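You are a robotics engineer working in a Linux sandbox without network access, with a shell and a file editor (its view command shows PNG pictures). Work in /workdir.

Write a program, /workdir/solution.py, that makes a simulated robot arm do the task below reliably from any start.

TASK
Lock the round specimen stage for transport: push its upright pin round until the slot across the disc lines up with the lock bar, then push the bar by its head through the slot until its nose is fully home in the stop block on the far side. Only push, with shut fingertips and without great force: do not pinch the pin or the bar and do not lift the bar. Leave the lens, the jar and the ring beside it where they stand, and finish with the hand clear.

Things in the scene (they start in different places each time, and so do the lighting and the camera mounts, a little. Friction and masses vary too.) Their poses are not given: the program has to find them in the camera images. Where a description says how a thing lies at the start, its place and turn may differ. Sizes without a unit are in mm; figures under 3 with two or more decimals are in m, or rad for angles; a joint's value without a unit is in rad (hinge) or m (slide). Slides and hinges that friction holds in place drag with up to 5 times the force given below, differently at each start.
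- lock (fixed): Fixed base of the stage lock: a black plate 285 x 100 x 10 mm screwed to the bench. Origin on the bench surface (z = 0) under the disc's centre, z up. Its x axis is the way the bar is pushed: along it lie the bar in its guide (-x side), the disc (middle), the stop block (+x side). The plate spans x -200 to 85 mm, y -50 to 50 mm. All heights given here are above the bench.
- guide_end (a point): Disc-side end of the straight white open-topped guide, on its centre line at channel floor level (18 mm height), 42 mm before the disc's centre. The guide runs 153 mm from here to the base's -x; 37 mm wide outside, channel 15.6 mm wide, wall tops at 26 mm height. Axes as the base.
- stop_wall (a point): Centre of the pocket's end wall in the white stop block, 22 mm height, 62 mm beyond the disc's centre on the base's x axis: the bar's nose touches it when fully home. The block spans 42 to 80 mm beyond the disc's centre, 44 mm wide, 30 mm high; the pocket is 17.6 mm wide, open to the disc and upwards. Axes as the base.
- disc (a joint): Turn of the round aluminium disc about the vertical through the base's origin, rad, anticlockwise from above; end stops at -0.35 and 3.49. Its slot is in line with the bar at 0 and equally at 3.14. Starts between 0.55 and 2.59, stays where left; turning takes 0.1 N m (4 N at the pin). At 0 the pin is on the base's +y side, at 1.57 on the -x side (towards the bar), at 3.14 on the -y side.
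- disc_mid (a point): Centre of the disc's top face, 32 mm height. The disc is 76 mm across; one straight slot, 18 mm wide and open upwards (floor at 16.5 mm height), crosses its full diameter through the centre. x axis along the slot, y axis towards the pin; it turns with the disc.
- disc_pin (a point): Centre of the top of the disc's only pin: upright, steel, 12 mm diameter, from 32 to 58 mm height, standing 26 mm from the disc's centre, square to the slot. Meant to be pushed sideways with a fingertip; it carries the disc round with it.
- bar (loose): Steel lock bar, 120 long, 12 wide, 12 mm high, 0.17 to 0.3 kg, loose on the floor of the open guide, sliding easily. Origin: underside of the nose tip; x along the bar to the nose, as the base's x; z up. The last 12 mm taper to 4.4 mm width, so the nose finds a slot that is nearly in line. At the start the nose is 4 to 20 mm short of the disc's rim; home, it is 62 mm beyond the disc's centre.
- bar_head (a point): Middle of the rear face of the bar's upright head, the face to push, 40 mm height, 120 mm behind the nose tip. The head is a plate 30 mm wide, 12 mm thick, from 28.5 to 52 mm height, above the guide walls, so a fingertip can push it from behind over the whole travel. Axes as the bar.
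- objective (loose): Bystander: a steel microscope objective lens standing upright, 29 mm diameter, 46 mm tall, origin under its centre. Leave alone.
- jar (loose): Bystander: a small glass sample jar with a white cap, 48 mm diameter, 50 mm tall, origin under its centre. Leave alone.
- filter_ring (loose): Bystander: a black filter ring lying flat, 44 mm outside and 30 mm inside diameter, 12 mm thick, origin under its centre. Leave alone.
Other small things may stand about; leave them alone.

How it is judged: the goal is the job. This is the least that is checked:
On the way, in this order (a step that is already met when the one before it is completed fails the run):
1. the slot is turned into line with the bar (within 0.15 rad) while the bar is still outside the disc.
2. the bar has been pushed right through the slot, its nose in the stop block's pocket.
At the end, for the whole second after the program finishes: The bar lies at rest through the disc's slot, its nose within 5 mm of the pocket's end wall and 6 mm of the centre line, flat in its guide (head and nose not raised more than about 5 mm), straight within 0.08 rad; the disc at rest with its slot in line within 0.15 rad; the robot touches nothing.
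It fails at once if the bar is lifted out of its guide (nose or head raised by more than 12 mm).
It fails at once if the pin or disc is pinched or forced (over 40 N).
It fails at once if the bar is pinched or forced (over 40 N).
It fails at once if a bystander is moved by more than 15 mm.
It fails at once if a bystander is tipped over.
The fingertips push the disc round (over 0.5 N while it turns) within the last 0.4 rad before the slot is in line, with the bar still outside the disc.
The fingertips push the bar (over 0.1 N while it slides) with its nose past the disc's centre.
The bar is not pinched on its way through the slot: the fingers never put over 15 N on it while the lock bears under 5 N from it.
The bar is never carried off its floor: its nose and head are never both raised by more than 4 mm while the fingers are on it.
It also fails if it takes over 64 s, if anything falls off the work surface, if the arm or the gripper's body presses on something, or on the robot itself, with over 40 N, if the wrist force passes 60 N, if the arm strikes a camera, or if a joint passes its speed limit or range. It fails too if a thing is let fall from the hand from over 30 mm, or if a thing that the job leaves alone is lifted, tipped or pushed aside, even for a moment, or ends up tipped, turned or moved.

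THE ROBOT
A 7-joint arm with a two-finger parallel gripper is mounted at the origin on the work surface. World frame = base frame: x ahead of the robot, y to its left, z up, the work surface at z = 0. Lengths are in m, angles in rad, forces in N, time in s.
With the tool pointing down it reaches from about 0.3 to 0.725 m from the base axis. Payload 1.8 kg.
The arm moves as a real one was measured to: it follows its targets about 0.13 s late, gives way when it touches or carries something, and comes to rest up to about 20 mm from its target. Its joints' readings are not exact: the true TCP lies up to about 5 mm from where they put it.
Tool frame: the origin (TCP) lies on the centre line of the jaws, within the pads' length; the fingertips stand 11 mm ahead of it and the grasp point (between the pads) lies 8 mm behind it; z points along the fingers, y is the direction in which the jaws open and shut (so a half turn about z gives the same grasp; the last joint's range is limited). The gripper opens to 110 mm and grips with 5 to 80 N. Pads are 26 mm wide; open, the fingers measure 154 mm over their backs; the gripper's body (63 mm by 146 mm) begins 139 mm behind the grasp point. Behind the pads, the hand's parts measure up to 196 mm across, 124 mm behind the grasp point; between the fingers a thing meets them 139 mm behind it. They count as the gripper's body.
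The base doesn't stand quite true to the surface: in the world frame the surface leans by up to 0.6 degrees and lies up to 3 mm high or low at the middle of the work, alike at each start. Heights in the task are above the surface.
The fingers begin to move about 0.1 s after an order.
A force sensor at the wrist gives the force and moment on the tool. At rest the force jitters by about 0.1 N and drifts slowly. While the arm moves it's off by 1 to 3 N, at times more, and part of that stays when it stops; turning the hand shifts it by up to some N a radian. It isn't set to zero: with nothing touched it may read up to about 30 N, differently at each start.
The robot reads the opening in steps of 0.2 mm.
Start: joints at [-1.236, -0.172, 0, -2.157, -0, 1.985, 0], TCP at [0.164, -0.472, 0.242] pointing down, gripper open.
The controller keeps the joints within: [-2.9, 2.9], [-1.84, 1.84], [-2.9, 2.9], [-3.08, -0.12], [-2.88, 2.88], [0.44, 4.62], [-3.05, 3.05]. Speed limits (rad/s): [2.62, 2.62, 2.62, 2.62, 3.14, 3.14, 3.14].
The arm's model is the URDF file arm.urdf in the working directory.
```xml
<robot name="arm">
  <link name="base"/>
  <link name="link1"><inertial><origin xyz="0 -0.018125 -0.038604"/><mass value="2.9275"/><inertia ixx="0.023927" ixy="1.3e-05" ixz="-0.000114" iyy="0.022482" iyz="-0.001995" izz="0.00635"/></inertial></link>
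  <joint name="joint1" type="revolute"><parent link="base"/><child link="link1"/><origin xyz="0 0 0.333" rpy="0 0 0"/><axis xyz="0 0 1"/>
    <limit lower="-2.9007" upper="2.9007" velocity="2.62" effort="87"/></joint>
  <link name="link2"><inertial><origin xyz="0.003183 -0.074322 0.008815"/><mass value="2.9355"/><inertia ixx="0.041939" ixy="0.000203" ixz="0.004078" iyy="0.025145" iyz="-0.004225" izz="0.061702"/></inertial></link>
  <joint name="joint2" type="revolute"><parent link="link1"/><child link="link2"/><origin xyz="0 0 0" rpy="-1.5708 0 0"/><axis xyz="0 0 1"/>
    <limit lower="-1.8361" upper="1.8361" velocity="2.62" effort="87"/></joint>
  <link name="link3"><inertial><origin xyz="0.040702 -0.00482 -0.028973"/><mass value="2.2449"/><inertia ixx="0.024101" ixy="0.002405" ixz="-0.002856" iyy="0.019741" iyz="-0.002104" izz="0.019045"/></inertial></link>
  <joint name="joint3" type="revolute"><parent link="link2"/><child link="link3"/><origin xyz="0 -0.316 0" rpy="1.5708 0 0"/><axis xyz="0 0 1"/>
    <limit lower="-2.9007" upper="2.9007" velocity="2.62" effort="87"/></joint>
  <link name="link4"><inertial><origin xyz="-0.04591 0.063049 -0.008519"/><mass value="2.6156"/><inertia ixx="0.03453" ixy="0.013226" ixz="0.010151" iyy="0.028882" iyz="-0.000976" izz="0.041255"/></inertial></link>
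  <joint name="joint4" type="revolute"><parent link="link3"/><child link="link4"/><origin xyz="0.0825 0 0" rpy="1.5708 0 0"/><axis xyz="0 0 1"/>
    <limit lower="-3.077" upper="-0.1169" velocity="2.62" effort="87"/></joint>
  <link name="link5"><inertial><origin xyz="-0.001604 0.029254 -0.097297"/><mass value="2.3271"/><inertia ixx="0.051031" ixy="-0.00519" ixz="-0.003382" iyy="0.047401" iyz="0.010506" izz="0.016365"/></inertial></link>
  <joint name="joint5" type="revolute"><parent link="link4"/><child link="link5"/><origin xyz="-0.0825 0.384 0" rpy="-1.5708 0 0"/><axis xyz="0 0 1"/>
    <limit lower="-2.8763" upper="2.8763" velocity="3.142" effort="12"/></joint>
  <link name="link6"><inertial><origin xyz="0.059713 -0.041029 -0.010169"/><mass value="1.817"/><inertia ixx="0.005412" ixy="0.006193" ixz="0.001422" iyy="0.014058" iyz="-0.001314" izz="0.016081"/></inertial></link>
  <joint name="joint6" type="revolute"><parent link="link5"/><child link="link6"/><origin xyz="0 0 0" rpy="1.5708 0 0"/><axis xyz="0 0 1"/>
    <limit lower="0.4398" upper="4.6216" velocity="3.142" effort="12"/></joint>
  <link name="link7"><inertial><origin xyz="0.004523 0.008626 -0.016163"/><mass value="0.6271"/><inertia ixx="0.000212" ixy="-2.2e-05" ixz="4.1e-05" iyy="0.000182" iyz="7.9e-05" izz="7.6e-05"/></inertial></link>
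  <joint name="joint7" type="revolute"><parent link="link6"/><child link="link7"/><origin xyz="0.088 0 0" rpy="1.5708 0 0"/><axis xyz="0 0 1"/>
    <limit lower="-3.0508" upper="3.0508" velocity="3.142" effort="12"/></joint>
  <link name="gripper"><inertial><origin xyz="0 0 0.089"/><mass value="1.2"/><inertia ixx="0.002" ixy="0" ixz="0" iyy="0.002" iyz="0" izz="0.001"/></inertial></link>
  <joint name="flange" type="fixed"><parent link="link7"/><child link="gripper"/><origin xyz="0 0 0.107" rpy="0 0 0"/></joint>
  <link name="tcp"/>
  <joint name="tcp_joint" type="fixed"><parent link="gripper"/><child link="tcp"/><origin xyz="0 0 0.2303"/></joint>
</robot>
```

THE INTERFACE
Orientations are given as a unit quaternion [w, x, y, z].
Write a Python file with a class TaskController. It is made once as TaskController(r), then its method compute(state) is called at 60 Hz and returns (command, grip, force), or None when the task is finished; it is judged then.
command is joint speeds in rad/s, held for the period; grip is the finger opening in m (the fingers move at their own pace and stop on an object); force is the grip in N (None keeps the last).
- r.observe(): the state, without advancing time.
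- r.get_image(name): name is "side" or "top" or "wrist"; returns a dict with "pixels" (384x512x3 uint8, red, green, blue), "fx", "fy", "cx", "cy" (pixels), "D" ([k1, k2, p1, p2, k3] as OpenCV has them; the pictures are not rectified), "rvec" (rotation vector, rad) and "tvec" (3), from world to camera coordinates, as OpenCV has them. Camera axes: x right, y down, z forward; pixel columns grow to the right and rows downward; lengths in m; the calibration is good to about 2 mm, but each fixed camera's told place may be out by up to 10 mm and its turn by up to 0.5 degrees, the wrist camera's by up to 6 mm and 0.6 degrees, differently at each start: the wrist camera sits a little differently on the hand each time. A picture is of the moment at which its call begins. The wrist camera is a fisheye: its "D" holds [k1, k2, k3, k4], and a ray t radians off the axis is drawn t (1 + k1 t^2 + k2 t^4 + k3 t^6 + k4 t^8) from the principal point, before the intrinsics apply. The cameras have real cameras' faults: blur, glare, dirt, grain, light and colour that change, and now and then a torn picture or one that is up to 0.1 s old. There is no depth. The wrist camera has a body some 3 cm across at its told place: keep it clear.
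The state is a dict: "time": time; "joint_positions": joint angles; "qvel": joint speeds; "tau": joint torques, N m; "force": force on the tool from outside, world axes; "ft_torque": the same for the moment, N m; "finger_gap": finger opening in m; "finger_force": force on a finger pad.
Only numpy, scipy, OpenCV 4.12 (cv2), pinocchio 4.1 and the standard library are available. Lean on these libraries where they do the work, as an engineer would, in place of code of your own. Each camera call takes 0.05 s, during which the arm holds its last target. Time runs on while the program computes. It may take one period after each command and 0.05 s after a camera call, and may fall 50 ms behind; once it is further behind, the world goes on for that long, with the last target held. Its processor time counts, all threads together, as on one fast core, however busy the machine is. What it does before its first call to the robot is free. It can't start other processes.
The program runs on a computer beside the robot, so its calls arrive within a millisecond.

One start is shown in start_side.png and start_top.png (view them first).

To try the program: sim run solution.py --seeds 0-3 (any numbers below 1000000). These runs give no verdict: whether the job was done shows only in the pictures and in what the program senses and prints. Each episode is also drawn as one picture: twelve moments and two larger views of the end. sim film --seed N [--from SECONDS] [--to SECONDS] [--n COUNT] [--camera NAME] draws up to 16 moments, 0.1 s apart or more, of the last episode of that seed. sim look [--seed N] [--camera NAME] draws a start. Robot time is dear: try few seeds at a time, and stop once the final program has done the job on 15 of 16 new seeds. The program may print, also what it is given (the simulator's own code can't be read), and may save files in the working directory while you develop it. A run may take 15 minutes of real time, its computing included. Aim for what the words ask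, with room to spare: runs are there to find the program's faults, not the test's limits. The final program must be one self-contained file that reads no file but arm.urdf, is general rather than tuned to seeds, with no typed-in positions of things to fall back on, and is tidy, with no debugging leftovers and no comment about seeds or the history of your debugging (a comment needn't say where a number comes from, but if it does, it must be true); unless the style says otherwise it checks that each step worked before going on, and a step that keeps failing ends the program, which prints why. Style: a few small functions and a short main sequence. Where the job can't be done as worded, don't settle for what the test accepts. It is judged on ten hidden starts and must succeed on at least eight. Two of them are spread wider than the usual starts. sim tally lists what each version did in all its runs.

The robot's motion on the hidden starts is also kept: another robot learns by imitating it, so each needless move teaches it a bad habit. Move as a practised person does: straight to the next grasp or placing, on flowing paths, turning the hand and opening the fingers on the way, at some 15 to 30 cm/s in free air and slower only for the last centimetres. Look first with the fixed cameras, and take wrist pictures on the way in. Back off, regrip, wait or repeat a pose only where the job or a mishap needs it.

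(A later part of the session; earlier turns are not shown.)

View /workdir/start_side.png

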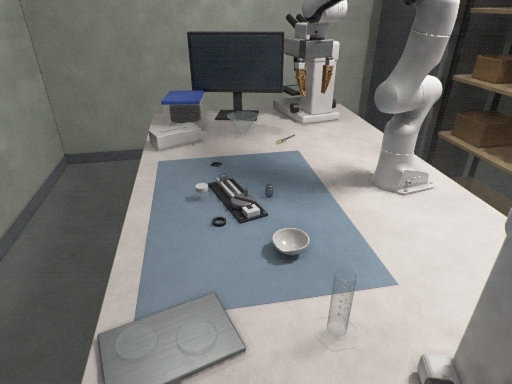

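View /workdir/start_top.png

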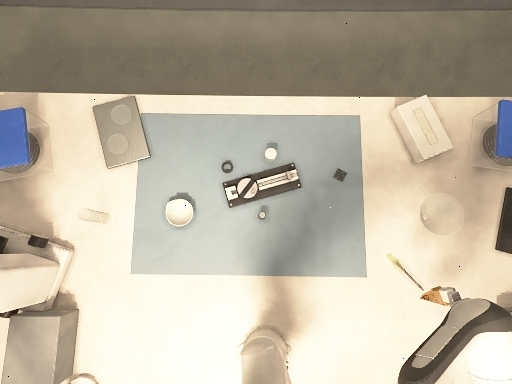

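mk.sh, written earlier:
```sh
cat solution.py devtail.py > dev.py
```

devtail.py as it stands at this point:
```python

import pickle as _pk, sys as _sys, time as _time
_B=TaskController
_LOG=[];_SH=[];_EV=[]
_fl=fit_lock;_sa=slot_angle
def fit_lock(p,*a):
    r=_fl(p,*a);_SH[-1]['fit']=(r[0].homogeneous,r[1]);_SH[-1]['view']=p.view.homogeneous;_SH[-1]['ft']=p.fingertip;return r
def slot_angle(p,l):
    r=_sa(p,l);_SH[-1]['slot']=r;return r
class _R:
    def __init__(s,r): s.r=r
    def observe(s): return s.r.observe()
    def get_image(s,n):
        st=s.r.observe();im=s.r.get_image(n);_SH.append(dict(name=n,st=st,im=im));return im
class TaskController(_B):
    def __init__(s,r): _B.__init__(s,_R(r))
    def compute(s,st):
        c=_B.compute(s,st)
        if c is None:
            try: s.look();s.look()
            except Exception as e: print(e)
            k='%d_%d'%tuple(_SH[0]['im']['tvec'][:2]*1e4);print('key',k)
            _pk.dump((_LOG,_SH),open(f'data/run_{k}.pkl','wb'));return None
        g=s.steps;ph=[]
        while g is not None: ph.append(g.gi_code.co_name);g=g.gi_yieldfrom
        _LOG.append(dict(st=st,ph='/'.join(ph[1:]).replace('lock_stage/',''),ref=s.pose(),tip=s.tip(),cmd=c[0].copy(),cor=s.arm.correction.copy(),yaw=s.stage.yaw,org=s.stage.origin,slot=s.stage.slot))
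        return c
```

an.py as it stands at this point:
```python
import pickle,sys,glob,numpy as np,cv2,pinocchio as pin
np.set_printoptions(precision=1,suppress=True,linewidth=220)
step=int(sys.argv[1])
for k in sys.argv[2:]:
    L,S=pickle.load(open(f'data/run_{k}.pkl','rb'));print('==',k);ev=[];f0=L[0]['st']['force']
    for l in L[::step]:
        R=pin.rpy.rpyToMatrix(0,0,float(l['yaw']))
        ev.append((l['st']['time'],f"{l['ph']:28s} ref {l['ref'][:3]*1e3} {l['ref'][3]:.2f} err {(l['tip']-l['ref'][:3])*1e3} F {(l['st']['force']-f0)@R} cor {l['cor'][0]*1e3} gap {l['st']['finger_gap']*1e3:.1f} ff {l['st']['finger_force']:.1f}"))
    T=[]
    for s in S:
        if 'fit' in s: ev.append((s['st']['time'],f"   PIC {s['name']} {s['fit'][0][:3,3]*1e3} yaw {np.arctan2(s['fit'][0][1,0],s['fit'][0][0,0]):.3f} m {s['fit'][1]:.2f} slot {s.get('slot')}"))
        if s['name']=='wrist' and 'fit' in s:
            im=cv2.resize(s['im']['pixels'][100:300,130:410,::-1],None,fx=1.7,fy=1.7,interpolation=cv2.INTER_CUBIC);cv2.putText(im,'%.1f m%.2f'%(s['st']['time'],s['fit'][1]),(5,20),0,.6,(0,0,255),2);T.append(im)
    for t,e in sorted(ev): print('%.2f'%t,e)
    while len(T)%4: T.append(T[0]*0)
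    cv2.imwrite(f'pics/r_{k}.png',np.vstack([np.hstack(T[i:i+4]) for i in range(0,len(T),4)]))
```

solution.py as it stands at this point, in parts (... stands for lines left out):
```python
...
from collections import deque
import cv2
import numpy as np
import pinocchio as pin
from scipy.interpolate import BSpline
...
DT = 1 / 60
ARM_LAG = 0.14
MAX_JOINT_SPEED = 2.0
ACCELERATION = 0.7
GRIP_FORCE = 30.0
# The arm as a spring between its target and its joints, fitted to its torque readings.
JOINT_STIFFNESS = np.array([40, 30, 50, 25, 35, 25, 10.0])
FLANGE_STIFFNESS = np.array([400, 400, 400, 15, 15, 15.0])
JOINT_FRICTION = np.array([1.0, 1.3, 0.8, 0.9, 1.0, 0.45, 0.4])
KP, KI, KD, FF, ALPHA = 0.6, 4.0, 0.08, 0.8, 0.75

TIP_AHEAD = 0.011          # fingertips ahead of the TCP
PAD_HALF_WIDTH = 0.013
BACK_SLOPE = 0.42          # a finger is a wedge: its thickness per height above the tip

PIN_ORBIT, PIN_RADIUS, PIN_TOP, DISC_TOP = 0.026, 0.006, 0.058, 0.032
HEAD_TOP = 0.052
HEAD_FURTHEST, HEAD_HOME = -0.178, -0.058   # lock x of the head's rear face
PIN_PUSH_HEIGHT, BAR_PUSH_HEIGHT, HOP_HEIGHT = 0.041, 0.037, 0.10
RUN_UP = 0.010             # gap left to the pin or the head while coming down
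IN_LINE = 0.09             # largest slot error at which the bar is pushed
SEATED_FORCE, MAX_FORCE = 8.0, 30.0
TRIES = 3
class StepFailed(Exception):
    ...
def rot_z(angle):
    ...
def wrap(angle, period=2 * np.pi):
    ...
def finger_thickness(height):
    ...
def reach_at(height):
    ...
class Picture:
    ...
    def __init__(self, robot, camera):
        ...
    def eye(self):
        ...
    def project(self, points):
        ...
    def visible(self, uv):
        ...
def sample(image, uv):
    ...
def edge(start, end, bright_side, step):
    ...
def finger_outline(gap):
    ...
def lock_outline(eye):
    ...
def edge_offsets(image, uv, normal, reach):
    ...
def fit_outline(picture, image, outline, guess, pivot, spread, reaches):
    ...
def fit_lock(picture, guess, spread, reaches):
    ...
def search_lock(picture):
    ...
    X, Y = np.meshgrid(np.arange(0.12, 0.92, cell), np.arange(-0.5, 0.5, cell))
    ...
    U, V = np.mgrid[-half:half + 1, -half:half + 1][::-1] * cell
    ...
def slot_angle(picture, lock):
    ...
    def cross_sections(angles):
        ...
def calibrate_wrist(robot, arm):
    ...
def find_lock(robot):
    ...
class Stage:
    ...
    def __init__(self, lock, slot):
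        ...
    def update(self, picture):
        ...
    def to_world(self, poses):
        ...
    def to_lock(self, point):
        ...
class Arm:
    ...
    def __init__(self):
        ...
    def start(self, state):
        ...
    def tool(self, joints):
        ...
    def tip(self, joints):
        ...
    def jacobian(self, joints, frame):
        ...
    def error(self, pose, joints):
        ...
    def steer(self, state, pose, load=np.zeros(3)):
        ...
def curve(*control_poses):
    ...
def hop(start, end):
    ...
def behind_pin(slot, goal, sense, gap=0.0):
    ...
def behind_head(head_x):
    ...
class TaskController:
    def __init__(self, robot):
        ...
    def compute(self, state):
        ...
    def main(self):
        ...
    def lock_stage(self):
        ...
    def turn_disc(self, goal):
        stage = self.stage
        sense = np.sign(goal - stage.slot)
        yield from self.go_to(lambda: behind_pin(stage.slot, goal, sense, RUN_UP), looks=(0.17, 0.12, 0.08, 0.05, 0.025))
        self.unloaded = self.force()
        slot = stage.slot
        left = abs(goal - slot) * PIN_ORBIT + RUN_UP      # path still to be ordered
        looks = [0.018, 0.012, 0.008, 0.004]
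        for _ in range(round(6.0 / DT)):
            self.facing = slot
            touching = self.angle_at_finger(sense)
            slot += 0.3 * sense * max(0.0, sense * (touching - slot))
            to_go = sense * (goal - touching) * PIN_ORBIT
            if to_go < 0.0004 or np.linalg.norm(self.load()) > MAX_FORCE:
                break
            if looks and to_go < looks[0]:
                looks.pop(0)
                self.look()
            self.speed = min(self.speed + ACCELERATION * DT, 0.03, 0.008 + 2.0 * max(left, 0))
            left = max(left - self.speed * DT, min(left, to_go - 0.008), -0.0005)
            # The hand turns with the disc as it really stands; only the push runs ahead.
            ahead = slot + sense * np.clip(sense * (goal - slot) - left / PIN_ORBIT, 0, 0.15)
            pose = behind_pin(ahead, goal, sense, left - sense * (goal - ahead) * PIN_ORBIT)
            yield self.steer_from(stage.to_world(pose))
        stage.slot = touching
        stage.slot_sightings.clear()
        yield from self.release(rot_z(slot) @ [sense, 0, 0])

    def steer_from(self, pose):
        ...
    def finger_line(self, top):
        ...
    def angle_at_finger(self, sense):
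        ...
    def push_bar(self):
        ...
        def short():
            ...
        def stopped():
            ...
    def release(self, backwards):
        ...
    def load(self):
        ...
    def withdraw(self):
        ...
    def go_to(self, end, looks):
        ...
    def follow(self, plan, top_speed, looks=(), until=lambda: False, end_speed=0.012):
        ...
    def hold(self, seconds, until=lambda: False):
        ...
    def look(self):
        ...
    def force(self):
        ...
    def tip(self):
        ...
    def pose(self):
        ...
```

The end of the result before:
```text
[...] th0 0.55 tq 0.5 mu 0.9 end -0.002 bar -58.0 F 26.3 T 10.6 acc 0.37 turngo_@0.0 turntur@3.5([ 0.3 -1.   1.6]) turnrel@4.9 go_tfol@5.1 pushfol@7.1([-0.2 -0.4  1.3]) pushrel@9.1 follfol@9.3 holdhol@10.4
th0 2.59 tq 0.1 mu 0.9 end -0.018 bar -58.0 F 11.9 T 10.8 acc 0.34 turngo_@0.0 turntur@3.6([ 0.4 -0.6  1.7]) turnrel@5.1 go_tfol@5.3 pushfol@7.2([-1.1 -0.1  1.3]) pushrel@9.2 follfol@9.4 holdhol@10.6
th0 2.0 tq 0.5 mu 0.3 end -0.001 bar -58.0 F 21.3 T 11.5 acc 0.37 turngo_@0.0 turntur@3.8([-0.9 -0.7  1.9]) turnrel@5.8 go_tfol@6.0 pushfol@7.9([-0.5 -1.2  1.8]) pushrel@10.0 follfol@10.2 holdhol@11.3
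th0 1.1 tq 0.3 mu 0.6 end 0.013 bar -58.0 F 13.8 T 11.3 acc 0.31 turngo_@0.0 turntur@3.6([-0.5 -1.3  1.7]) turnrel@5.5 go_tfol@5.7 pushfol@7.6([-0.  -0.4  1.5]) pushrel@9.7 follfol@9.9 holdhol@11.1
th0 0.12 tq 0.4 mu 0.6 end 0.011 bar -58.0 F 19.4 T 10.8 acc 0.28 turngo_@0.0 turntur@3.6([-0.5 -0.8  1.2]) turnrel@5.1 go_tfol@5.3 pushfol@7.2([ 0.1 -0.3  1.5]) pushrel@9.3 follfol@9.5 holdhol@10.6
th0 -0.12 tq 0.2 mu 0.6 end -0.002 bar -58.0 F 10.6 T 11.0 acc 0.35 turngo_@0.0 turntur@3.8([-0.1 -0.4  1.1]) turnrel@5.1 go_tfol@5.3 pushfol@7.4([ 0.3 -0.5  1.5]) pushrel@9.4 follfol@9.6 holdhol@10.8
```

```bash
cd /workdir; sed -i 's/= 0.6, 4.0, 0.08, 0.8, 0.75/= 0.8, 5.0, 0.1, 0.8, 0.8/; s/to_go - 0.008), -0.0005)/to_go - 0.008), -0.004)/' solution.py
sed -i 's/cor=s.arm.correction.copy()/cor=s.arm.trim.copy(),tch=s.angle_at_finger(np.sign(np.pi*round(_SH[0]["slot"]\/np.pi)-_SH[0]["slot"])) if hasattr(s,"facing") else 0/' devtail.py
sed -i "s/ gap {l\['st'\]\['finger_gap'\]\*1e3:.1f}/ tch {l['tch']:.3f}/; s/for l in L\[::step\]:/for l in [l for l in L[::step] if 'go_to' not in l['ph'] and '\/' in l['ph'] or l['ph']=='turn_disc']:/" an.py
sh mk.sh; sim run dev.py --seeds 1-3 | tee out.txt; python3 an.py 8 $(awk '/key/{print $2}' out.txt)
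```

```text
seed 1: ran (14.32 s)
  peaks (forces smoothed over 0.04 s; joint_speed as a share of its limit): {'wrist_N': 24.68, 'joint_speed': 0.5}
  printed:
    key 325_5224
seed 2: ran (12.98 s)
  peaks (forces smoothed over 0.04 s; joint_speed as a share of its limit): {'wrist_N': 19.15, 'joint_speed': 0.47}
  printed:
    key 720_5188
seed 3: ran (12.93 s)
  peaks (forces smoothed over 0.04 s; joint_speed as a share of its limit): {'wrist_N': 22.41, 'joint_speed': 0.41}
  printed:
    poor sight
    key 289_5044
seed 1 drawn, picture: /workdir/pics/film_20_1.png
seed 2 drawn, picture: /workdir/pics/film_20_2.png
seed 3 drawn, picture: /workdir/pics/film_20_3.png
3 run
== 325_5224
0.00    PIC top [553.4 100.   -0.1] yaw 2.021 m 0.98 slot 1.6600000000000001
2.27    PIC wrist [565.7  86.9   0.7] yaw 2.030 m 0.95 slot 1.665
2.50    PIC wrist [571.   91.1   0.1] yaw 2.030 m 0.84 slot 1.665
2.68    PIC wrist [565.7  88.4   1.6] yaw 2.025 m 0.98 slot None
2.88    PIC wrist [566.9  90.4   3. ] yaw 2.009 m 0.80 slot None
3.13    PIC wrist [565.5  89.8   0.8] yaw 2.020 m 0.97 slot None
3.95 turn_disc                    ref [-27.9  18.5  41. ] -1.48 err [-1.4  2.9  0.9] F [ 0.1  0.2 -0.2] cor [-0.3  0.   2.9] tch 1.247 ff 0.0
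4.08 turn_disc                    ref [-27.5  14.6  41. ] -1.48 err [-0.6  6.2  0.3] F [ 0.3  0.3 -0.1] cor [-0.7  1.   2.6] tch 1.287 ff 0.0
4.22 turn_disc                    ref [-27.6  10.5  41. ] -1.44 err [0.2 5.5 0.7] F [-0.1  0.2  0. ] cor [-0.5  2.2  2.3] tch 1.471 ff 0.0
4.35 turn_disc                    ref [-28.2   6.4  41. ] -1.34 err [0.4 7.  0. ] F [-0.3  5.   3.9] cor [-0.5  3.2  2.1] tch 1.584 ff 3.2
4.48 turn_disc                    ref [-27.9   4.6  41. ] -1.33 err [-0.4  7.8  0.1] F [-1.1 11.1  5.5] cor [-0.5  6.1  2.1] tch 1.621 ff 6.3
4.62 turn_disc                    ref [-27.7   3.7  41. ] -1.33 err [-0.7  7.9  0.1] F [-2.5 17.5  7.3] cor [-0.5 10.3  2.1] tch 1.654 ff 9.5
4.75 turn_disc                    ref [-27.5   2.3  41. ] -1.31 err [-0.7  7.5  0.2] F [-5.2 19.6  6.8] cor [-0.5 14.7  2.1] tch 1.720 ff 10.5
4.88 turn_disc                    ref [-27.4  -1.1  41. ] -1.20 err [-1.   6.5  0.1] F [-6.6 20.5  7.9] cor [-0.5 17.8  2.1] tch 1.885 ff 11.4
5.02 turn_disc                    ref [-27.1  -5.4  41. ] -1.02 err [-0.8  5.5  0.1] F [-9.9 20.4  8.7] cor [-0.5 19.1  2.1] tch 2.082 ff 11.7
5.15 turn_disc                    ref [-26.4  -9.9  41. ] -0.81 err [-0.1  4.1 -0.1] F [-13.3  18.6   9.5] cor [-0.5 19.2  2.1] tch 2.312 ff 12.2
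5.25    PIC wrist [565.1  90.3  -0. ] yaw 2.022 m 0.71 slot None
5.33 turn_disc                    ref [-25.3 -14.5  41. ] -0.58 err [ 1.1  2.1 -0.3] F [-15.5  15.    8.4] cor [-0.5 17.9  2.1] tch 2.567 ff 11.5
5.45    PIC wrist [564.9  89.5  -0.7] yaw 2.018 m 0.68 slot None
5.52 turn_disc                    ref [-22.6 -18.8  41. ] -0.40 err [ 1.7  1.6 -0.4] F [-17.7  10.    8.8] cor [-0.5 15.9  2.1] tch 2.787 ff 11.2
5.60    PIC wrist [564.9  89.4  -0.5] yaw 2.015 m 0.68 slot None
5.70 turn_disc                    ref [-20.2 -21.5  41.2] -0.27 err [1.6 1.1 0.2] F [-17.4   7.5   7.7] cor [-0.5 13.7  2.1] tch 2.908 ff 10.6
5.83 turn_disc                    ref [-18.  -23.3  41. ] -0.17 err [-0.1  2.2  0.4] F [-18.3   4.3   6.2] cor [-0.5 11.8  2.1] tch 2.937 ff 9.9
5.95    PIC wrist [565.2  89.4  -0.3] yaw 2.010 m 0.62 slot None
6.02 turn_disc                    ref [-16.  -24.7  41.1] -0.09 err [0.4 1.6 0.5] F [-18.8   2.5   6.1] cor [-0.5 10.8  2.1] tch 3.047 ff 10.3
6.15 turn_disc                    ref [-14.7 -25.5  41. ] -0.03 err [0.7 1.5 0.5] F [-18.6   1.5   6.7] cor [-0.5  9.7  2.1] tch 3.119 ff 10.2
6.28 turn_disc/release            ref [-17.6 -24.6  41.3] -0.03 err [1.9 0.1 0.8] F [-4.5  0.3  2.9] cor [0.2 1.8 0.2] tch 3.053 ff 2.7
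6.93    PIC wrist [568.2  78.    3.4] yaw 2.012 m 0.76 slot None
7.12    PIC wrist [567.2  80.9  -0.6] yaw 2.026 m 0.78 slot 3.105
7.35    PIC wrist [566.9  85.9   2. ] yaw 2.030 m 0.71 slot 3.1
7.67    PIC wrist [570.2  83.1   5.4] yaw 2.019 m 0.64 slot 3.115
8.35 push_bar/follow              ref [-192.2   -0.    37. ] -0.00 err [-2.6 -1.2  1.4] F [ 0.4 -0.3 -0.2] cor [2.2 0.7 3.4] tch 1.568 ff 0.0
8.48 push_bar/follow              ref [-181.7   -0.    37. ] -0.00 err [-12.   -1.2  -0.1] F [-0.1 -0.6  0.1] cor [1.5 1.1 3.1] tch 1.569 ff 0.0
8.62 push_bar/follow              ref [-171.1   -0.    37. ] -0.00 err [-14.   -1.4  -2.5] F [ 0.3 -0.6 -0.9] cor [0.6 3.1 4.2] tch 1.574 ff 0.0
8.75 push_bar/follow              ref [-160.4   -0.    37. ] -0.00 err [-11.7  -2.3  -1.7] F [ 0.2 -0.9  0.1] cor [-0.7  4.   5.8] tch 1.576 ff 0.0
8.88 push_bar/follow              ref [-149.7   -0.    37. ] -0.00 err [-11.   -1.5   0.1] F [-0.5 -0.2  0.1] cor [-2.   4.   6.2] tch 1.575 ff 0.5
9.02 push_bar/follow              ref [-139.1   -0.    37. ] -0.00 err [-10.7  -0.6   0.3] F [-0.4 -0.1 -0.3] cor [-2.6  3.8  6. ] tch 1.573 ff 0.3
9.15 push_bar/follow              ref [-128.4   -0.    37. ] -0.00 err [-10.3  -0.4   0.2] F [-0.1 -0.7  0.7] cor [-3.   3.3  5.8] tch 1.571 ff 0.3
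9.28 push_bar/follow              ref [-117.7   -0.    37. ] -0.00 err [-10.2  -0.4   0.1] F [ 0.4 -0.9  0.3] cor [-3.2  2.6  5.7] tch 1.570 ff 0.2
9.42 push_bar/follow              ref [-107.1   -0.    37. ] -0.00 err [-10.4  -0.3   0.1] F [ 0.3 -0.4 -0.1] cor [-3.4  2.   5.6] tch 1.570 ff 0.2
9.55 push_bar/follow              ref [-96.4  -0.   37. ] -0.00 err [-10.3  -0.3   0. ] F [ 0.5 -1.   0.3] cor [-3.6  1.4  5.6] tch 1.569 ff 0.2
9.68 push_bar/follow              ref [-85.7  -0.   37. ] -0.00 err [-10.3  -0.3   0. ] F [-0.1 -0.7  0.1] cor [-3.8  0.8  5.6] tch 1.569 ff 0.2
9.82 push_bar/follow              ref [-75.7  -0.   37. ] -0.00 err [-9.6 -0.2  0. ] F [-0.1 -0.8  0.9] cor [-4.   0.2  5.6] tch 1.569 ff 0.3
9.95 push_bar/follow              ref [-68.7  -0.   37. ] -0.00 err [-6.2 -0.1  0.2] F [ 0.5 -0.4 -0.2] cor [-4.1 -0.6  5.5] tch 1.569 ff 0.1
10.08 push_bar/follow              ref [-64.1  -0.   37. ] -0.00 err [-3.3  0.2  0.1] F [ 0.3 -1.1  0.2] cor [-4.1 -1.8  5.4] tch 1.570 ff 0.2
10.22 push_bar/follow              ref [-61.  -0.  37.] -0.00 err [-2.3  0.4  0.3] F [-0.1 -0.8  0.1] cor [-3.9 -2.7  5.2] tch 1.570 ff 0.2
10.35 push_bar/follow              ref [-59.  -0.  37.] -0.00 err [-1.4  0.3  0. ] F [-1.4 -0.2  0.7] cor [-3.6 -3.3  5.1] tch 1.571 ff 1.3
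10.48 push_bar/hold                ref [-59.  -0.  37.] -0.00 err [-1.3 -0.   0.1] F [-2.2 -0.5  0.6] cor [-3.6 -3.   5.1] tch 1.571 ff 1.3
10.62 push_bar/hold                ref [-59.  -0.  37.] -0.00 err [-1.2 -0.1  0.1] F [-3.1 -0.8  0.4] cor [-3.6 -2.2  5.1] tch 1.572 ff 1.7
10.75 push_bar/hold                ref [-59.  -0.  37.] -0.00 err [-1.1 -0.1  0.1] F [-3.8 -0.7  0.6] cor [-3.6 -1.5  5.1] tch 1.572 ff 2.1
10.88 push_bar/hold                ref [-59.  -0.  37.] -0.00 err [-1.  -0.1  0. ] F [-4.9 -0.8  0.9] cor [-3.6 -0.8  5.1] tch 1.573 ff 2.4
11.02 push_bar/hold                ref [-59.  -0.  37.] -0.00 err [-0.9 -0.  -0. ] F [-5.5 -0.7  1.1] cor [-3.6 -0.2  5.1] tch 1.573 ff 2.9
11.15 push_bar/hold                ref [-59.  -0.  37.] -0.00 err [-0.8 -0.  -0. ] F [-6.1 -0.8  1.1] cor [-3.6  0.4  5.1] tch 1.573 ff 3.2
11.28 push_bar/hold                ref [-59.  -0.  37.] -0.00 err [-0.7  0.  -0.1] F [-7.  -0.9  1.7] cor [-3.6  0.9  5.1] tch 1.573 ff 3.6
11.42 push_bar/release             ref [-61.8   0.   37. ] -0.00 err [ 1.7 -0.  -0. ] F [-4.2 -1.   1.7] cor [-1.2  0.6  1.7] tch 1.573 ff 2.6
11.55 withdraw/follow              ref [-65.7   0.   37.7] -0.00 err [ 4.5  0.5 -0.9] F [ 0.7 -0.8  0.5] cor [-0.1  0.3  0.4] tch 1.571 ff 0.1
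11.68 withdraw/follow              ref [-65.7   0.   51.6] -0.00 err [  1.4   0.6 -14.2] F [ 0.2  0.2 -1. ] cor [ 0.3 -0.5  0.7] tch 1.569 ff 0.0
11.82 withdraw/follow              ref [-65.7   0.   76.2] -0.00 err [ -0.8  -0.6 -31. ] F [ 0.8 -0.8 -1.9] cor [ 0.4 -0.3  3.4] tch 1.568 ff 0.0
11.95 withdraw/follow              ref [-65.7   0.   95.6] -0.00 err [ -1.6  -2.1 -26.9] F [-0.1 -1.  -0.2] cor [-0.6  0.5  8. ] tch 1.568 ff 0.0
12.08 withdraw/follow              ref [-65.7   0.  108.5] -0.00 err [ -1.5  -1.4 -11.7] F [ 0.6 -1.1  0.4] cor [-1.9  1.6  8.7] tch 1.569 ff 0.0
12.22 withdraw/follow              ref [-65.7   0.  117.1] -0.00 err [-0.7  0.6 -4.8] F [ 0.9 -0.7  1.3] cor [-2.1  2.3  5.8] tch 1.570 ff 0.0
12.35 withdraw/follow              ref [-65.7   0.  122.8] -0.00 err [-0.6  0.9 -4.6] F [ 0.3 -0.5 -0.1] cor [-1.5  2.6  3.7] tch 1.571 ff 0.0
12.48 withdraw/follow              ref [-65.7   0.  126.6] -0.00 err [-0.8  0.4 -4.5] F [ 0.9 -0.3  0.2] cor [-1.   3.1  3.5] tch 1.571 ff 0.0
12.62 withdraw/follow              ref [-65.7   0.  129.1] -0.00 err [-0.6  0.1 -3.6] F [ 0.8 -0.8  0.4] cor [-0.9  3.6  4. ] tch 1.571 ff 0.0
12.75 withdraw/hold                ref [-65.7   0.  130. ] -0.00 err [-0.4 -0.  -2.1] F [0.7 0.1 0.4] cor [-0.8  3.9  4.6] tch 1.571 ff 0.0
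12.88 withdraw/hold                ref [-65.7   0.  130. ] -0.00 err [-0.3 -0.4 -1.4] F [ 0.7 -0.4 -0.2] cor [-1.   4.1  5.4] tch 1.571 ff 0.0
12.92    PIC wrist [566.4  87.1   0.7] yaw 2.022 m 0.74 slot 3.125
12.97    PIC wrist [566.5  87.2   1. ] yaw 2.023 m 0.72 slot 3.12
== 720_5188
0.00    PIC top [603.1   2.4   0.3] yaw 1.161 m 0.97 slot 1.1
2.12    PIC wrist [601.   -2.7   2.2] yaw 1.166 m 0.97 slot 1.11
2.35    PIC wrist [601.5  -2.3   0.9] yaw 1.164 m 0.96 slot 1.11
2.55    PIC wrist [604.9   3.9  -1.5] yaw 1.185 m 0.98 slot 1.105
2.73    PIC wrist [601.6  -1.7  -0.6] yaw 1.163 m 0.95 slot 1.105
2.98    PIC wrist [601.3  -1.8  -1. ] yaw 1.165 m 0.91 slot 1.1
3.68 turn_disc                    ref [-33.9  -9.5  41. ] 1.11 err [-0.8 -1.2  2.2] F [-0.5  0.1  0.3] cor [-0.7  0.5  3.3] tch 1.591 ff 0.0
3.82 turn_disc                    ref [-32.5  -6.7  41. ] 1.11 err [-2.1 -3.2  0.6] F [-0.1  0.4  0.7] cor [-0.5  1.2  2.9] tch 1.530 ff 0.0
3.95 turn_disc                    ref [-30.7  -3.2  41. ] 1.11 err [-2.4 -5.  -1.1] F [ 0.1 -0.2  0.2] cor [-0.3  2.   3.2] tch 1.409 ff 0.0
4.08 turn_disc                    ref [-29.5   0.8  41. ] 1.05 err [-1.  -5.1 -1.7] F [-0.1 -0.5 -0.2] cor [-0.6  2.8  4.2] tch 1.224 ff 0.0
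4.22 turn_disc                    ref [-28.4   4.8  41. ] 0.96 err [-1.5 -6.6 -0.7] F [-0.6 -2.   0.1] cor [-1.3  3.4  5. ] tch 1.138 ff 0.8
4.35 turn_disc                    ref [-26.6   7.6  41. ] 0.94 err [-2.5 -6.9  1.3] F [-5.4 -5.7  1.1] cor [-1.5  5.4  5.1] tch 1.066 ff 4.6
4.48 turn_disc                    ref [-26.3   8.6  41. ] 0.91 err [-2.8 -6.7  2. ] F [-6.5 -9.8  2.5] cor [-1.5  8.6  5.1] tch 1.036 ff 5.9
4.62 turn_disc                    ref [-25.8   9.7  41. ] 0.87 err [-2.9 -6.6  1.5] F [-10.4 -11.4   6.8] cor [-1.5 12.6  5.1] tch 0.980 ff 8.1
4.75 turn_disc                    ref [-24.5  12.4  41. ] 0.77 err [-3.1 -5.6  1.3] F [-12.7 -11.1   7.2] cor [-1.5 15.6  5.1] tch 0.839 ff 9.0
4.85    PIC wrist [600.   -0.3  -2. ] yaw 1.164 m 0.85 slot 0.79
4.93 turn_disc                    ref [-22.5  16.2  41.1] 0.59 err [-1.9 -2.5  1.5] F [-14.6  -8.4   7.9] cor [-1.5 16.7  5.1] tch 0.572 ff 9.2
5.02    PIC wrist [600.3  -0.3  -0.5] yaw 1.164 m 0.85 slot 0.535
5.12 turn_disc                    ref [-20.8  20.   41. ] 0.35 err [-1.  -1.4  1.7] F [-16.   -5.7   8.1] cor [-1.5 15.9  5.1] tch 0.386 ff 9.1
5.18    PIC wrist [600.8  -0.2   0.4] yaw 1.162 m 0.82 slot 0.31999999999999995
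5.30 turn_disc                    ref [-18.4  22.8  40.9] 0.19 err [ 1.  -0.3  1.5] F [-14.9  -3.1   7. ] cor [-1.5 14.1  5.1] tch 0.174 ff 8.6
5.33    PIC wrist [600.9   0.3  -0.1] yaw 1.163 m 0.85 slot 0.16
5.48 turn_disc                    ref [-16.5  24.4  41. ] 0.10 err [1.8 0.2 1.5] F [-13.   -1.2   6.1] cor [-1.5 11.7  5.1] tch 0.059 ff 7.5
5.62 turn_disc                    ref [-15.   25.4  41. ] 0.04 err [ 0.5 -0.3  1.4] F [-13.8   0.1   7.5] cor [-1.5  9.9  5.1] tch 0.048 ff 7.8
5.75 turn_disc                    ref [-13.8  26.   41. ] -0.00 err [-0.3 -0.4  1.4] F [-14.4   0.8   7.9] cor [-1.5  8.9  5.1] tch 0.029 ff 8.0
5.88 turn_disc/release            ref [-16.   26.   41.6] -0.02 err [2.2 0.2 0.8] F [-11.2   0.6   7.7] cor [-0.4  2.7  1.3] tch 0.017 ff 7.1
6.57    PIC wrist [600.9  -1.1   1.2] yaw 1.162 m 0.93 slot 0.019999999999999983
6.75    PIC wrist [601.   -2.7   3.5] yaw 1.164 m 0.89 slot 0.024999999999999988
6.98    PIC wrist [598.6  -8.6  -0.8] yaw 1.162 m 0.86 slot 0.015000000000000006
7.30    PIC wrist [600.2  -4.6  -0.4] yaw 1.159 m 0.70 slot 0.029999999999999992
7.95 push_bar/follow              ref [-194.    0.   37.] 0.00 err [-0.8 -0.6  1.5] F [-0.2  0.1  0.1] cor [-0.7  2.4  2.8] tch 1.570 ff 0.0
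8.08 push_bar/follow              ref [-184.4    0.    37. ] 0.00 err [-9.2 -0.2  0.7] F [-0.5  0.2  0.5] cor [-1.   2.3  2.6] tch 1.572 ff 0.0
8.22 push_bar/follow              ref [-173.7    0.    37. ] 0.00 err [-12.2   0.5   0.6] F [-1.1  0.1 -0.1] cor [-0.9  2.9  2.2] tch 1.573 ff 0.0
8.35 push_bar/follow              ref [-163.1    0.    37. ] 0.00 err [-9.9  1.9  0.4] F [0.2 0.1 0.2] cor [-0.1  2.6  1.9] tch 1.573 ff 0.0
8.48 push_bar/follow              ref [-152.4    0.    37. ] 0.00 err [-9.9  2.1  0.3] F [-0.6 -0.5  0.1] cor [1.4 1.6 1.7] tch 1.572 ff 0.2
8.62 push_bar/follow              ref [-141.7    0.    37. ] 0.00 err [-10.5   1.1   0.2] F [-1.5  0.1  0.1] cor [2.4 1.1 1.5] tch 1.571 ff 0.5
8.75 push_bar/follow              ref [-131.1    0.    37. ] 0.00 err [-10.1   0.1   0.2] F [-0.6 -0.4  0.3] cor [2.7 0.4 1.4] tch 1.571 ff 0.5
8.88 push_bar/follow              ref [-120.4    0.    37. ] 0.00 err [-10.5  -0.8   0.2] F [-1.   0.3  0.7] cor [ 2.4 -0.1  1.2] tch 1.570 ff 0.5
9.02 push_bar/follow              ref [-109.7    0.    37. ] 0.00 err [-10.8  -0.9  -0.1] F [-1.4  0.6  1.2] cor [ 1.9 -0.5  1.3] tch 1.570 ff 0.6
9.15 push_bar/follow              ref [-99.1   0.   37. ] 0.00 err [-10.6  -0.8  -0.1] F [-1.3 -0.7  0.6] cor [ 1.3 -0.8  1.3] tch 1.570 ff 0.6
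9.28 push_bar/follow              ref [-88.4   0.   37. ] 0.00 err [-10.7  -0.6  -0. ] F [-1.  -0.4  0.8] cor [ 0.8 -1.2  1.3] tch 1.570 ff 0.5
9.42 push_bar/follow              ref [-77.9   0.   37. ] 0.00 err [-11.1  -0.4   0. ] F [-1.1  0.3  1.1] cor [ 0.5 -1.3  1.3] tch 1.570 ff 0.6
9.55 push_bar/follow              ref [-70.2   0.   37. ] 0.00 err [-8.4 -0.1  0. ] F [-0.3 -0.2  0.4] cor [ 0.4 -1.2  1.3] tch 1.570 ff 0.4
9.68 push_bar/follow              ref [-65.1   0.   37. ] 0.00 err [-4.9 -0.1 -0.2] F [-0.3 -0.5  0.7] cor [ 0.3 -1.5  1.3] tch 1.571 ff 0.5
9.82 push_bar/follow              ref [-61.7   0.   37. ] 0.00 err [-3.4 -0.1 -0.2] F [-3.7  0.   0.5] cor [ 0.3 -2.   1.5] tch 1.571 ff 2.4
9.95 push_bar/follow              ref [-59.4   0.   37. ] 0.00 err [-5.4 -0.1 -0.2] F [-6.6 -0.1  1. ] cor [ 0.3 -0.8  1.5] tch 1.570 ff 3.2
10.08 push_bar/release             ref [-63.8   0.   36.9] 0.00 err [-0.9 -0.1 -0.1] F [-7.8 -0.1  1.8] cor [0.1 1.3 0.6] tch 1.570 ff 4.0
10.22 withdraw/follow              ref [-70.5   0.   37.6] 0.00 err [ 5.  -0.3 -0.9] F [-1.2  0.2  1.4] cor [-0.1  1.7  0.2] tch 1.570 ff 1.0
10.35 withdraw/follow              ref [-70.5   0.   51.5] 0.00 err [  2.1  -0.9 -14.8] F [-0.2  0.4 -0.9] cor [-0.4  1.6  0.7] tch 1.569 ff 0.0
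10.48 withdraw/follow              ref [-70.5   0.   76. ] 0.00 err [  0.1  -0.7 -32.1] F [-0.3  0.6 -2.7] cor [-1.1  1.2  4.1] tch 1.569 ff 0.0
10.62 withdraw/follow              ref [-70.5   0.   95.5] 0.00 err [  0.3  -2.1 -26.4] F [ 0.4 -0.9 -0.8] cor [-2.   1.1  8.8] tch 1.570 ff 0.0
10.75 withdraw/follow              ref [-70.5   0.  108.5] 0.00 err [ -0.2  -1.4 -11.2] F [ 0.5 -0.3  1.2] cor [-3.3  1.   9.1] tch 1.570 ff 0.0
10.88 withdraw/follow              ref [-70.5   0.  117.1] 0.00 err [-0.7  0.5 -4.8] F [-0.5  0.6  0.9] cor [-3.5  1.4  6. ] tch 1.570 ff 0.0
11.02 withdraw/follow              ref [-70.5   0.  122.8] 0.00 err [-0.4  0.7 -4.5] F [-0.3  0.1  0.2] cor [-2.9  1.8  4. ] tch 1.571 ff 0.0
11.15 withdraw/follow              ref [-70.5   0.  126.5] 0.00 err [-0.   0.2 -4.5] F [ 0.2  0.1 -0.4] cor [-2.7  1.9  3.7] tch 1.571 ff 0.0
11.28 withdraw/follow              ref [-70.5   0.  129.1] 0.00 err [ 0.1 -0.  -3.6] F [0.3 0.4 0.5] cor [-2.6  1.9  4.2] tch 1.571 ff 0.0
11.42 withdraw/hold                ref [-70.5   0.  130. ] 0.00 err [ 0.  -0.1 -2.1] F [ 0.2 -0.1  0.2] cor [-2.7  1.8  4.8] tch 1.571 ff 0.0
11.55 withdraw/hold                ref [-70.5   0.  130. ] 0.00 err [ 0.1 -0.4 -1.4] F [-0.1  0.2 -0.1] cor [-2.9  1.8  5.5] tch 1.571 ff 0.0
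11.58    PIC wrist [601.1  -1.4  -0.4] yaw 1.163 m 0.95 slot 0.015
11.63    PIC wrist [601.2  -1.4  -0.3] yaw 1.163 m 0.94 slot 0.015
== 289_5044
0.00    PIC top [471.7 122.7   0.3] yaw 1.656 m 0.98 slot 2.045
2.18    PIC wrist [475.1 123.5   7.5] yaw 1.657 m 0.78 slot None
2.42    PIC wrist [476.1 125.5   6.9] yaw 1.658 m 0.90 slot None
2.60    PIC wrist [476.5 128.6   3.9] yaw 1.658 m 0.89 slot None
2.80    PIC wrist [476.9 129.1   3.7] yaw 1.657 m 0.85 slot None
3.05    PIC wrist [476.8 130.7   1.8] yaw 1.656 m 0.87 slot None
3.82 turn_disc                    ref [-33.4   8.1  41. ] -1.10 err [-0.1  0.8  1.1] F [-0.1  0.1 -0.2] cor [ 1.4 -0.2  2.7] tch 1.658 ff 0.0
3.95 turn_disc                    ref [-31.6   4.7  41. ] -1.10 err [-1.8  4.7  0.3] F [-0.2  0.1 -0.3] cor [ 1.7 -0.   2.4] tch 1.657 ff 0.0
4.08 turn_disc                    ref [-29.9   1.1  41. ] -1.09 err [-2.   6.   0.5] F [-0.   0.8 -0. ] cor [2.2 1.3 2.2] tch 1.763 ff 0.0
4.22 turn_disc                    ref [-29.2  -3.2  41. ] -0.98 err [-0.6  5.2  0.8] F [-0.1 -0.6 -0.1] cor [2.7 2.1 1.7] tch 1.973 ff 0.0
4.35 turn_disc                    ref [-27.4  -6.8  41. ] -0.92 err [-1.8  6.1 -0.5] F [-1.6  3.9  2.3] cor [3.1 2.5 1.5] tch 2.101 ff 2.2
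4.48 turn_disc                    ref [-26.   -9.5  41. ] -0.87 err [-3.   7.5 -0.6] F [-5.3  9.1  4.5] cor [3.1 4.7 1.5] tch 2.152 ff 5.6
4.62 turn_disc                    ref [-25.4 -10.9  41. ] -0.82 err [-3.3  7.8 -0.7] F [-10.6  14.6   7.6] cor [3.1 8.5 1.5] tch 2.199 ff 9.6
4.75 turn_disc                    ref [-24.3 -12.8  41. ] -0.75 err [-3.3  7.1 -0.6] F [-14.7  14.2   6.6] cor [ 3.1 12.5  1.5] tch 2.302 ff 10.4
4.87    PIC wrist [476.8 131.1  -0.3] yaw 1.654 m 0.84 slot None
4.93 turn_disc                    ref [-22.5 -16.   41.1] -0.61 err [-2.7  4.1 -0.6] F [-16.9  12.4   6.2] cor [ 3.1 14.8  1.5] tch 2.537 ff 10.7
5.05    PIC wrist [476.2 130.8  -0.6] yaw 1.655 m 0.96 slot None
5.12 turn_disc                    ref [-21.  -19.7  42. ] -0.39 err [-2.3  2.6  0.4] F [-17.8   8.8   6.9] cor [ 3.1 15.3  1.5] tch 2.681 ff 10.3
5.25    PIC wrist [475.7 130.6  -0.5] yaw 1.654 m 0.95 slot None
5.25 turn_disc                    ref [-18.2 -22.3  42.5] -0.24 err [-0.8  1.   1.7] F [-19.6   6.6   7.9] cor [ 3.1 15.   1.5] tch 2.863 ff 10.5
5.42    PIC wrist [475.3 130.5  -0.7] yaw 1.653 m 0.95 slot None
5.48 turn_disc                    ref [-16.4 -24.7  41.2] -0.11 err [ 1.3 -0.   3. ] F [-17.8   4.5   9.9] cor [ 3.1 13.9  1.5] tch 3.035 ff 10.3
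5.62 turn_disc                    ref [-14.9 -25.4  41. ] -0.04 err [ 1.  -0.1  3.2] F [-17.5   2.7   9.3] cor [ 3.1 12.2  1.5] tch 3.085 ff 10.0
5.75 turn_disc                    ref [-13.7 -26.1  41. ] 0.00 err [ 0.5 -0.   3.1] F [-17.3   2.5  11. ] cor [ 3.1 10.8  1.5] tch 3.113 ff 10.3
5.88 turn_disc/release            ref [-15.6 -26.2  42.3] 0.02 err [ 2.2 -0.2  1.9] F [-10.7   1.7   7.9] cor [ 0.9  3.1 -0.4] tch 3.106 ff 7.4
6.57    PIC wrist [475.7 129.   -0.7] yaw 1.649 m 0.95 slot 3.125
6.75    PIC wrist [476.  128.4  -0.6] yaw 1.649 m 0.95 slot 3.116592653589793
6.98    PIC wrist [475.2 121.1  -1.8] yaw 1.649 m 0.92 slot 3.121592653589793
7.30    PIC wrist [476.4 125.6  -2.8] yaw 1.647 m 0.86 slot 3.126592653589793
7.95 push_bar/follow              ref [-194.   -0.   37.] 0.00 err [-0.7 -0.6  1.5] F [-0.   0.3 -0.2] cor [0.3 3.1 2.4] tch 1.570 ff 0.0
8.08 push_bar/follow              ref [-184.4   -0.    37. ] 0.00 err [-9.   0.   0.2] F [-0.9  0.2 -0. ] cor [0.1 3.  2.3] tch 1.572 ff 0.0
8.22 push_bar/follow              ref [-173.7   -0.    37. ] 0.00 err [-12.1   0.   -1.3] F [-3.1  0.7  0.3] cor [0.1 3.5 2.7] tch 1.572 ff 1.0
8.35 push_bar/follow              ref [-163.1   -0.    37. ] 0.00 err [-10.2  -0.5  -1.8] F [-0.3 -0.2 -0.2] cor [-0.1  3.5  3.8] tch 1.572 ff 0.2
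8.48 push_bar/follow              ref [-152.4   -0.    37. ] 0.00 err [-9.6 -0.5 -1.1] F [-0.4  0.1 -0.2] cor [-0.5  2.5  4.8] tch 1.571 ff 0.1
8.62 push_bar/follow              ref [-141.7   -0.    37. ] 0.00 err [-10.   -0.3  -0.3] F [-0.7  0.5 -0.2] cor [-0.7  1.6  5.2] tch 1.570 ff 0.2
8.75 push_bar/follow              ref [-131.1   -0.    37. ] 0.00 err [-9.8 -0.2 -0.1] F [-0.6  0.4 -0.4] cor [-0.8  0.7  5.3] tch 1.569 ff 0.3
8.88 push_bar/follow              ref [-120.4   -0.    37. ] 0.00 err [-9.9 -0.2 -0.1] F [-1.3  0.4 -0.4] cor [-0.9 -0.2  5.4] tch 1.568 ff 0.2
9.02 push_bar/follow              ref [-109.7   -0.    37. ] 0.00 err [-10.1  -0.2  -0.2] F [-0.9 -0.  -0.3] cor [-1.1 -1.   5.5] tch 1.569 ff 0.3
9.15 push_bar/follow              ref [-99.1  -0.   37. ] 0.00 err [-10.3  -0.5  -0.2] F [-1.  0. -0.] cor [-1.3 -1.7  5.7] tch 1.569 ff 0.3
9.28 push_bar/follow              ref [-88.4  -0.   37. ] 0.00 err [-10.9  -0.7  -0.2] F [-1.   0.4  0.2] cor [-1.7 -2.1  5.8] tch 1.570 ff 0.4
9.42 push_bar/follow              ref [-77.9  -0.   37. ] 0.00 err [-10.6  -0.7  -0.2] F [-0.6  0.7  0.7] cor [-2.2 -2.3  5.9] tch 1.570 ff 0.5
9.55 push_bar/follow              ref [-70.2  -0.   37. ] 0.00 err [-7.8 -0.6 -0.2] F [-0.7  0.3  0.1] cor [-2.6 -2.7  6.1] tch 1.570 ff 0.2
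9.68 push_bar/follow              ref [-65.1  -0.   37. ] 0.00 err [-4.7 -0.3 -0.2] F [-0.3  0.3 -0.1] cor [-2.9 -3.2  6.2] tch 1.571 ff 0.2
9.82 push_bar/follow              ref [-61.7  -0.   37. ] 0.00 err [-4.5 -0.1 -0.2] F [-3.1 -0.1  0.3] cor [-3.  -3.5  6.3] tch 1.571 ff 1.6
9.95 push_bar/follow              ref [-59.4  -0.   37. ] 0.00 err [-6.2 -0.1 -0.2] F [-8.1  0.   0.7] cor [-3.  -1.8  6.3] tch 1.570 ff 3.5
10.08 push_bar/release             ref [-67.5  -0.   36.9] 0.00 err [ 1.3  0.  -0.1] F [-3.3  0.4  0.7] cor [-0.5  1.5  1.1] tch 1.568 ff 1.6
10.22 withdraw/follow              ref [-71.6  -0.1  41.4] 0.00 err [ 3.8 -0.  -4.7] F [ 0.4  0.4 -0.5] cor [-0.2  2.1  0.6] tch 1.572 ff 0.0
10.35 withdraw/follow              ref [-71.6  -0.1  59.9] 0.00 err [ -1.2  -0.3 -22.2] F [-0.8  0.6 -1.9] cor [-0.3  2.5  1.8] tch 1.570 ff 0.0
10.48 withdraw/follow              ref [-71.6  -0.1  84.3] 0.00 err [ -1.4  -0.7 -32.9] F [-0.2  0.9 -2.7] cor [-0.4  3.6  6.4] tch 1.570 ff 0.0
10.62 withdraw/follow              ref [-71.6  -0.1 101. ] 0.00 err [  0.   -2.4 -20.8] F [-0.8  0.1 -0.5] cor [-1.7  3.9 10.1] tch 1.571 ff 0.0
10.75 withdraw/follow              ref [-71.6  -0.1 112.1] 0.00 err [-0.5 -0.9 -7.8] F [0.2 0.  0.5] cor [-2.9  4.   8.8] tch 1.570 ff 0.0
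10.88 withdraw/follow              ref [-71.6  -0.1 119.5] 0.00 err [-0.6  0.9 -4.1] F [-0.1  0.6 -0. ] cor [-2.7  4.5  5.7] tch 1.569 ff 0.0
11.02 withdraw/follow              ref [-71.6  -0.1 124.4] 0.00 err [-0.6  0.7 -4.1] F [-0.2  0.1 -0.3] cor [-2.1  4.9  4.1] tch 1.570 ff 0.0
11.15 withdraw/follow              ref [-71.6  -0.1 127.6] 0.00 err [-0.6  0.1 -3.9] F [-0.4 -0.  -0.5] cor [-1.9  5.3  3.9] tch 1.570 ff 0.0
11.28 withdraw/follow              ref [-71.6  -0.1 129.8] 0.00 err [-0.4 -0.  -3.1] F [-0.2  0.3 -0.8] cor [-1.9  5.6  4.3] tch 1.570 ff 0.0
11.42 withdraw/hold                ref [-71.6  -0.1 130. ] 0.00 err [-0.3 -0.3 -1.4] F [-0.3  0.3 -0.2] cor [-2.   5.8  4.9] tch 1.570 ff 0.0
11.53    PIC wrist [476.4 128.6  -0.9] yaw 1.652 m 0.95 slot 3.126592653589793
11.58    PIC wrist [476.3 128.7  -0.9] yaw 1.652 m 0.96 slot 3.126592653589793
```

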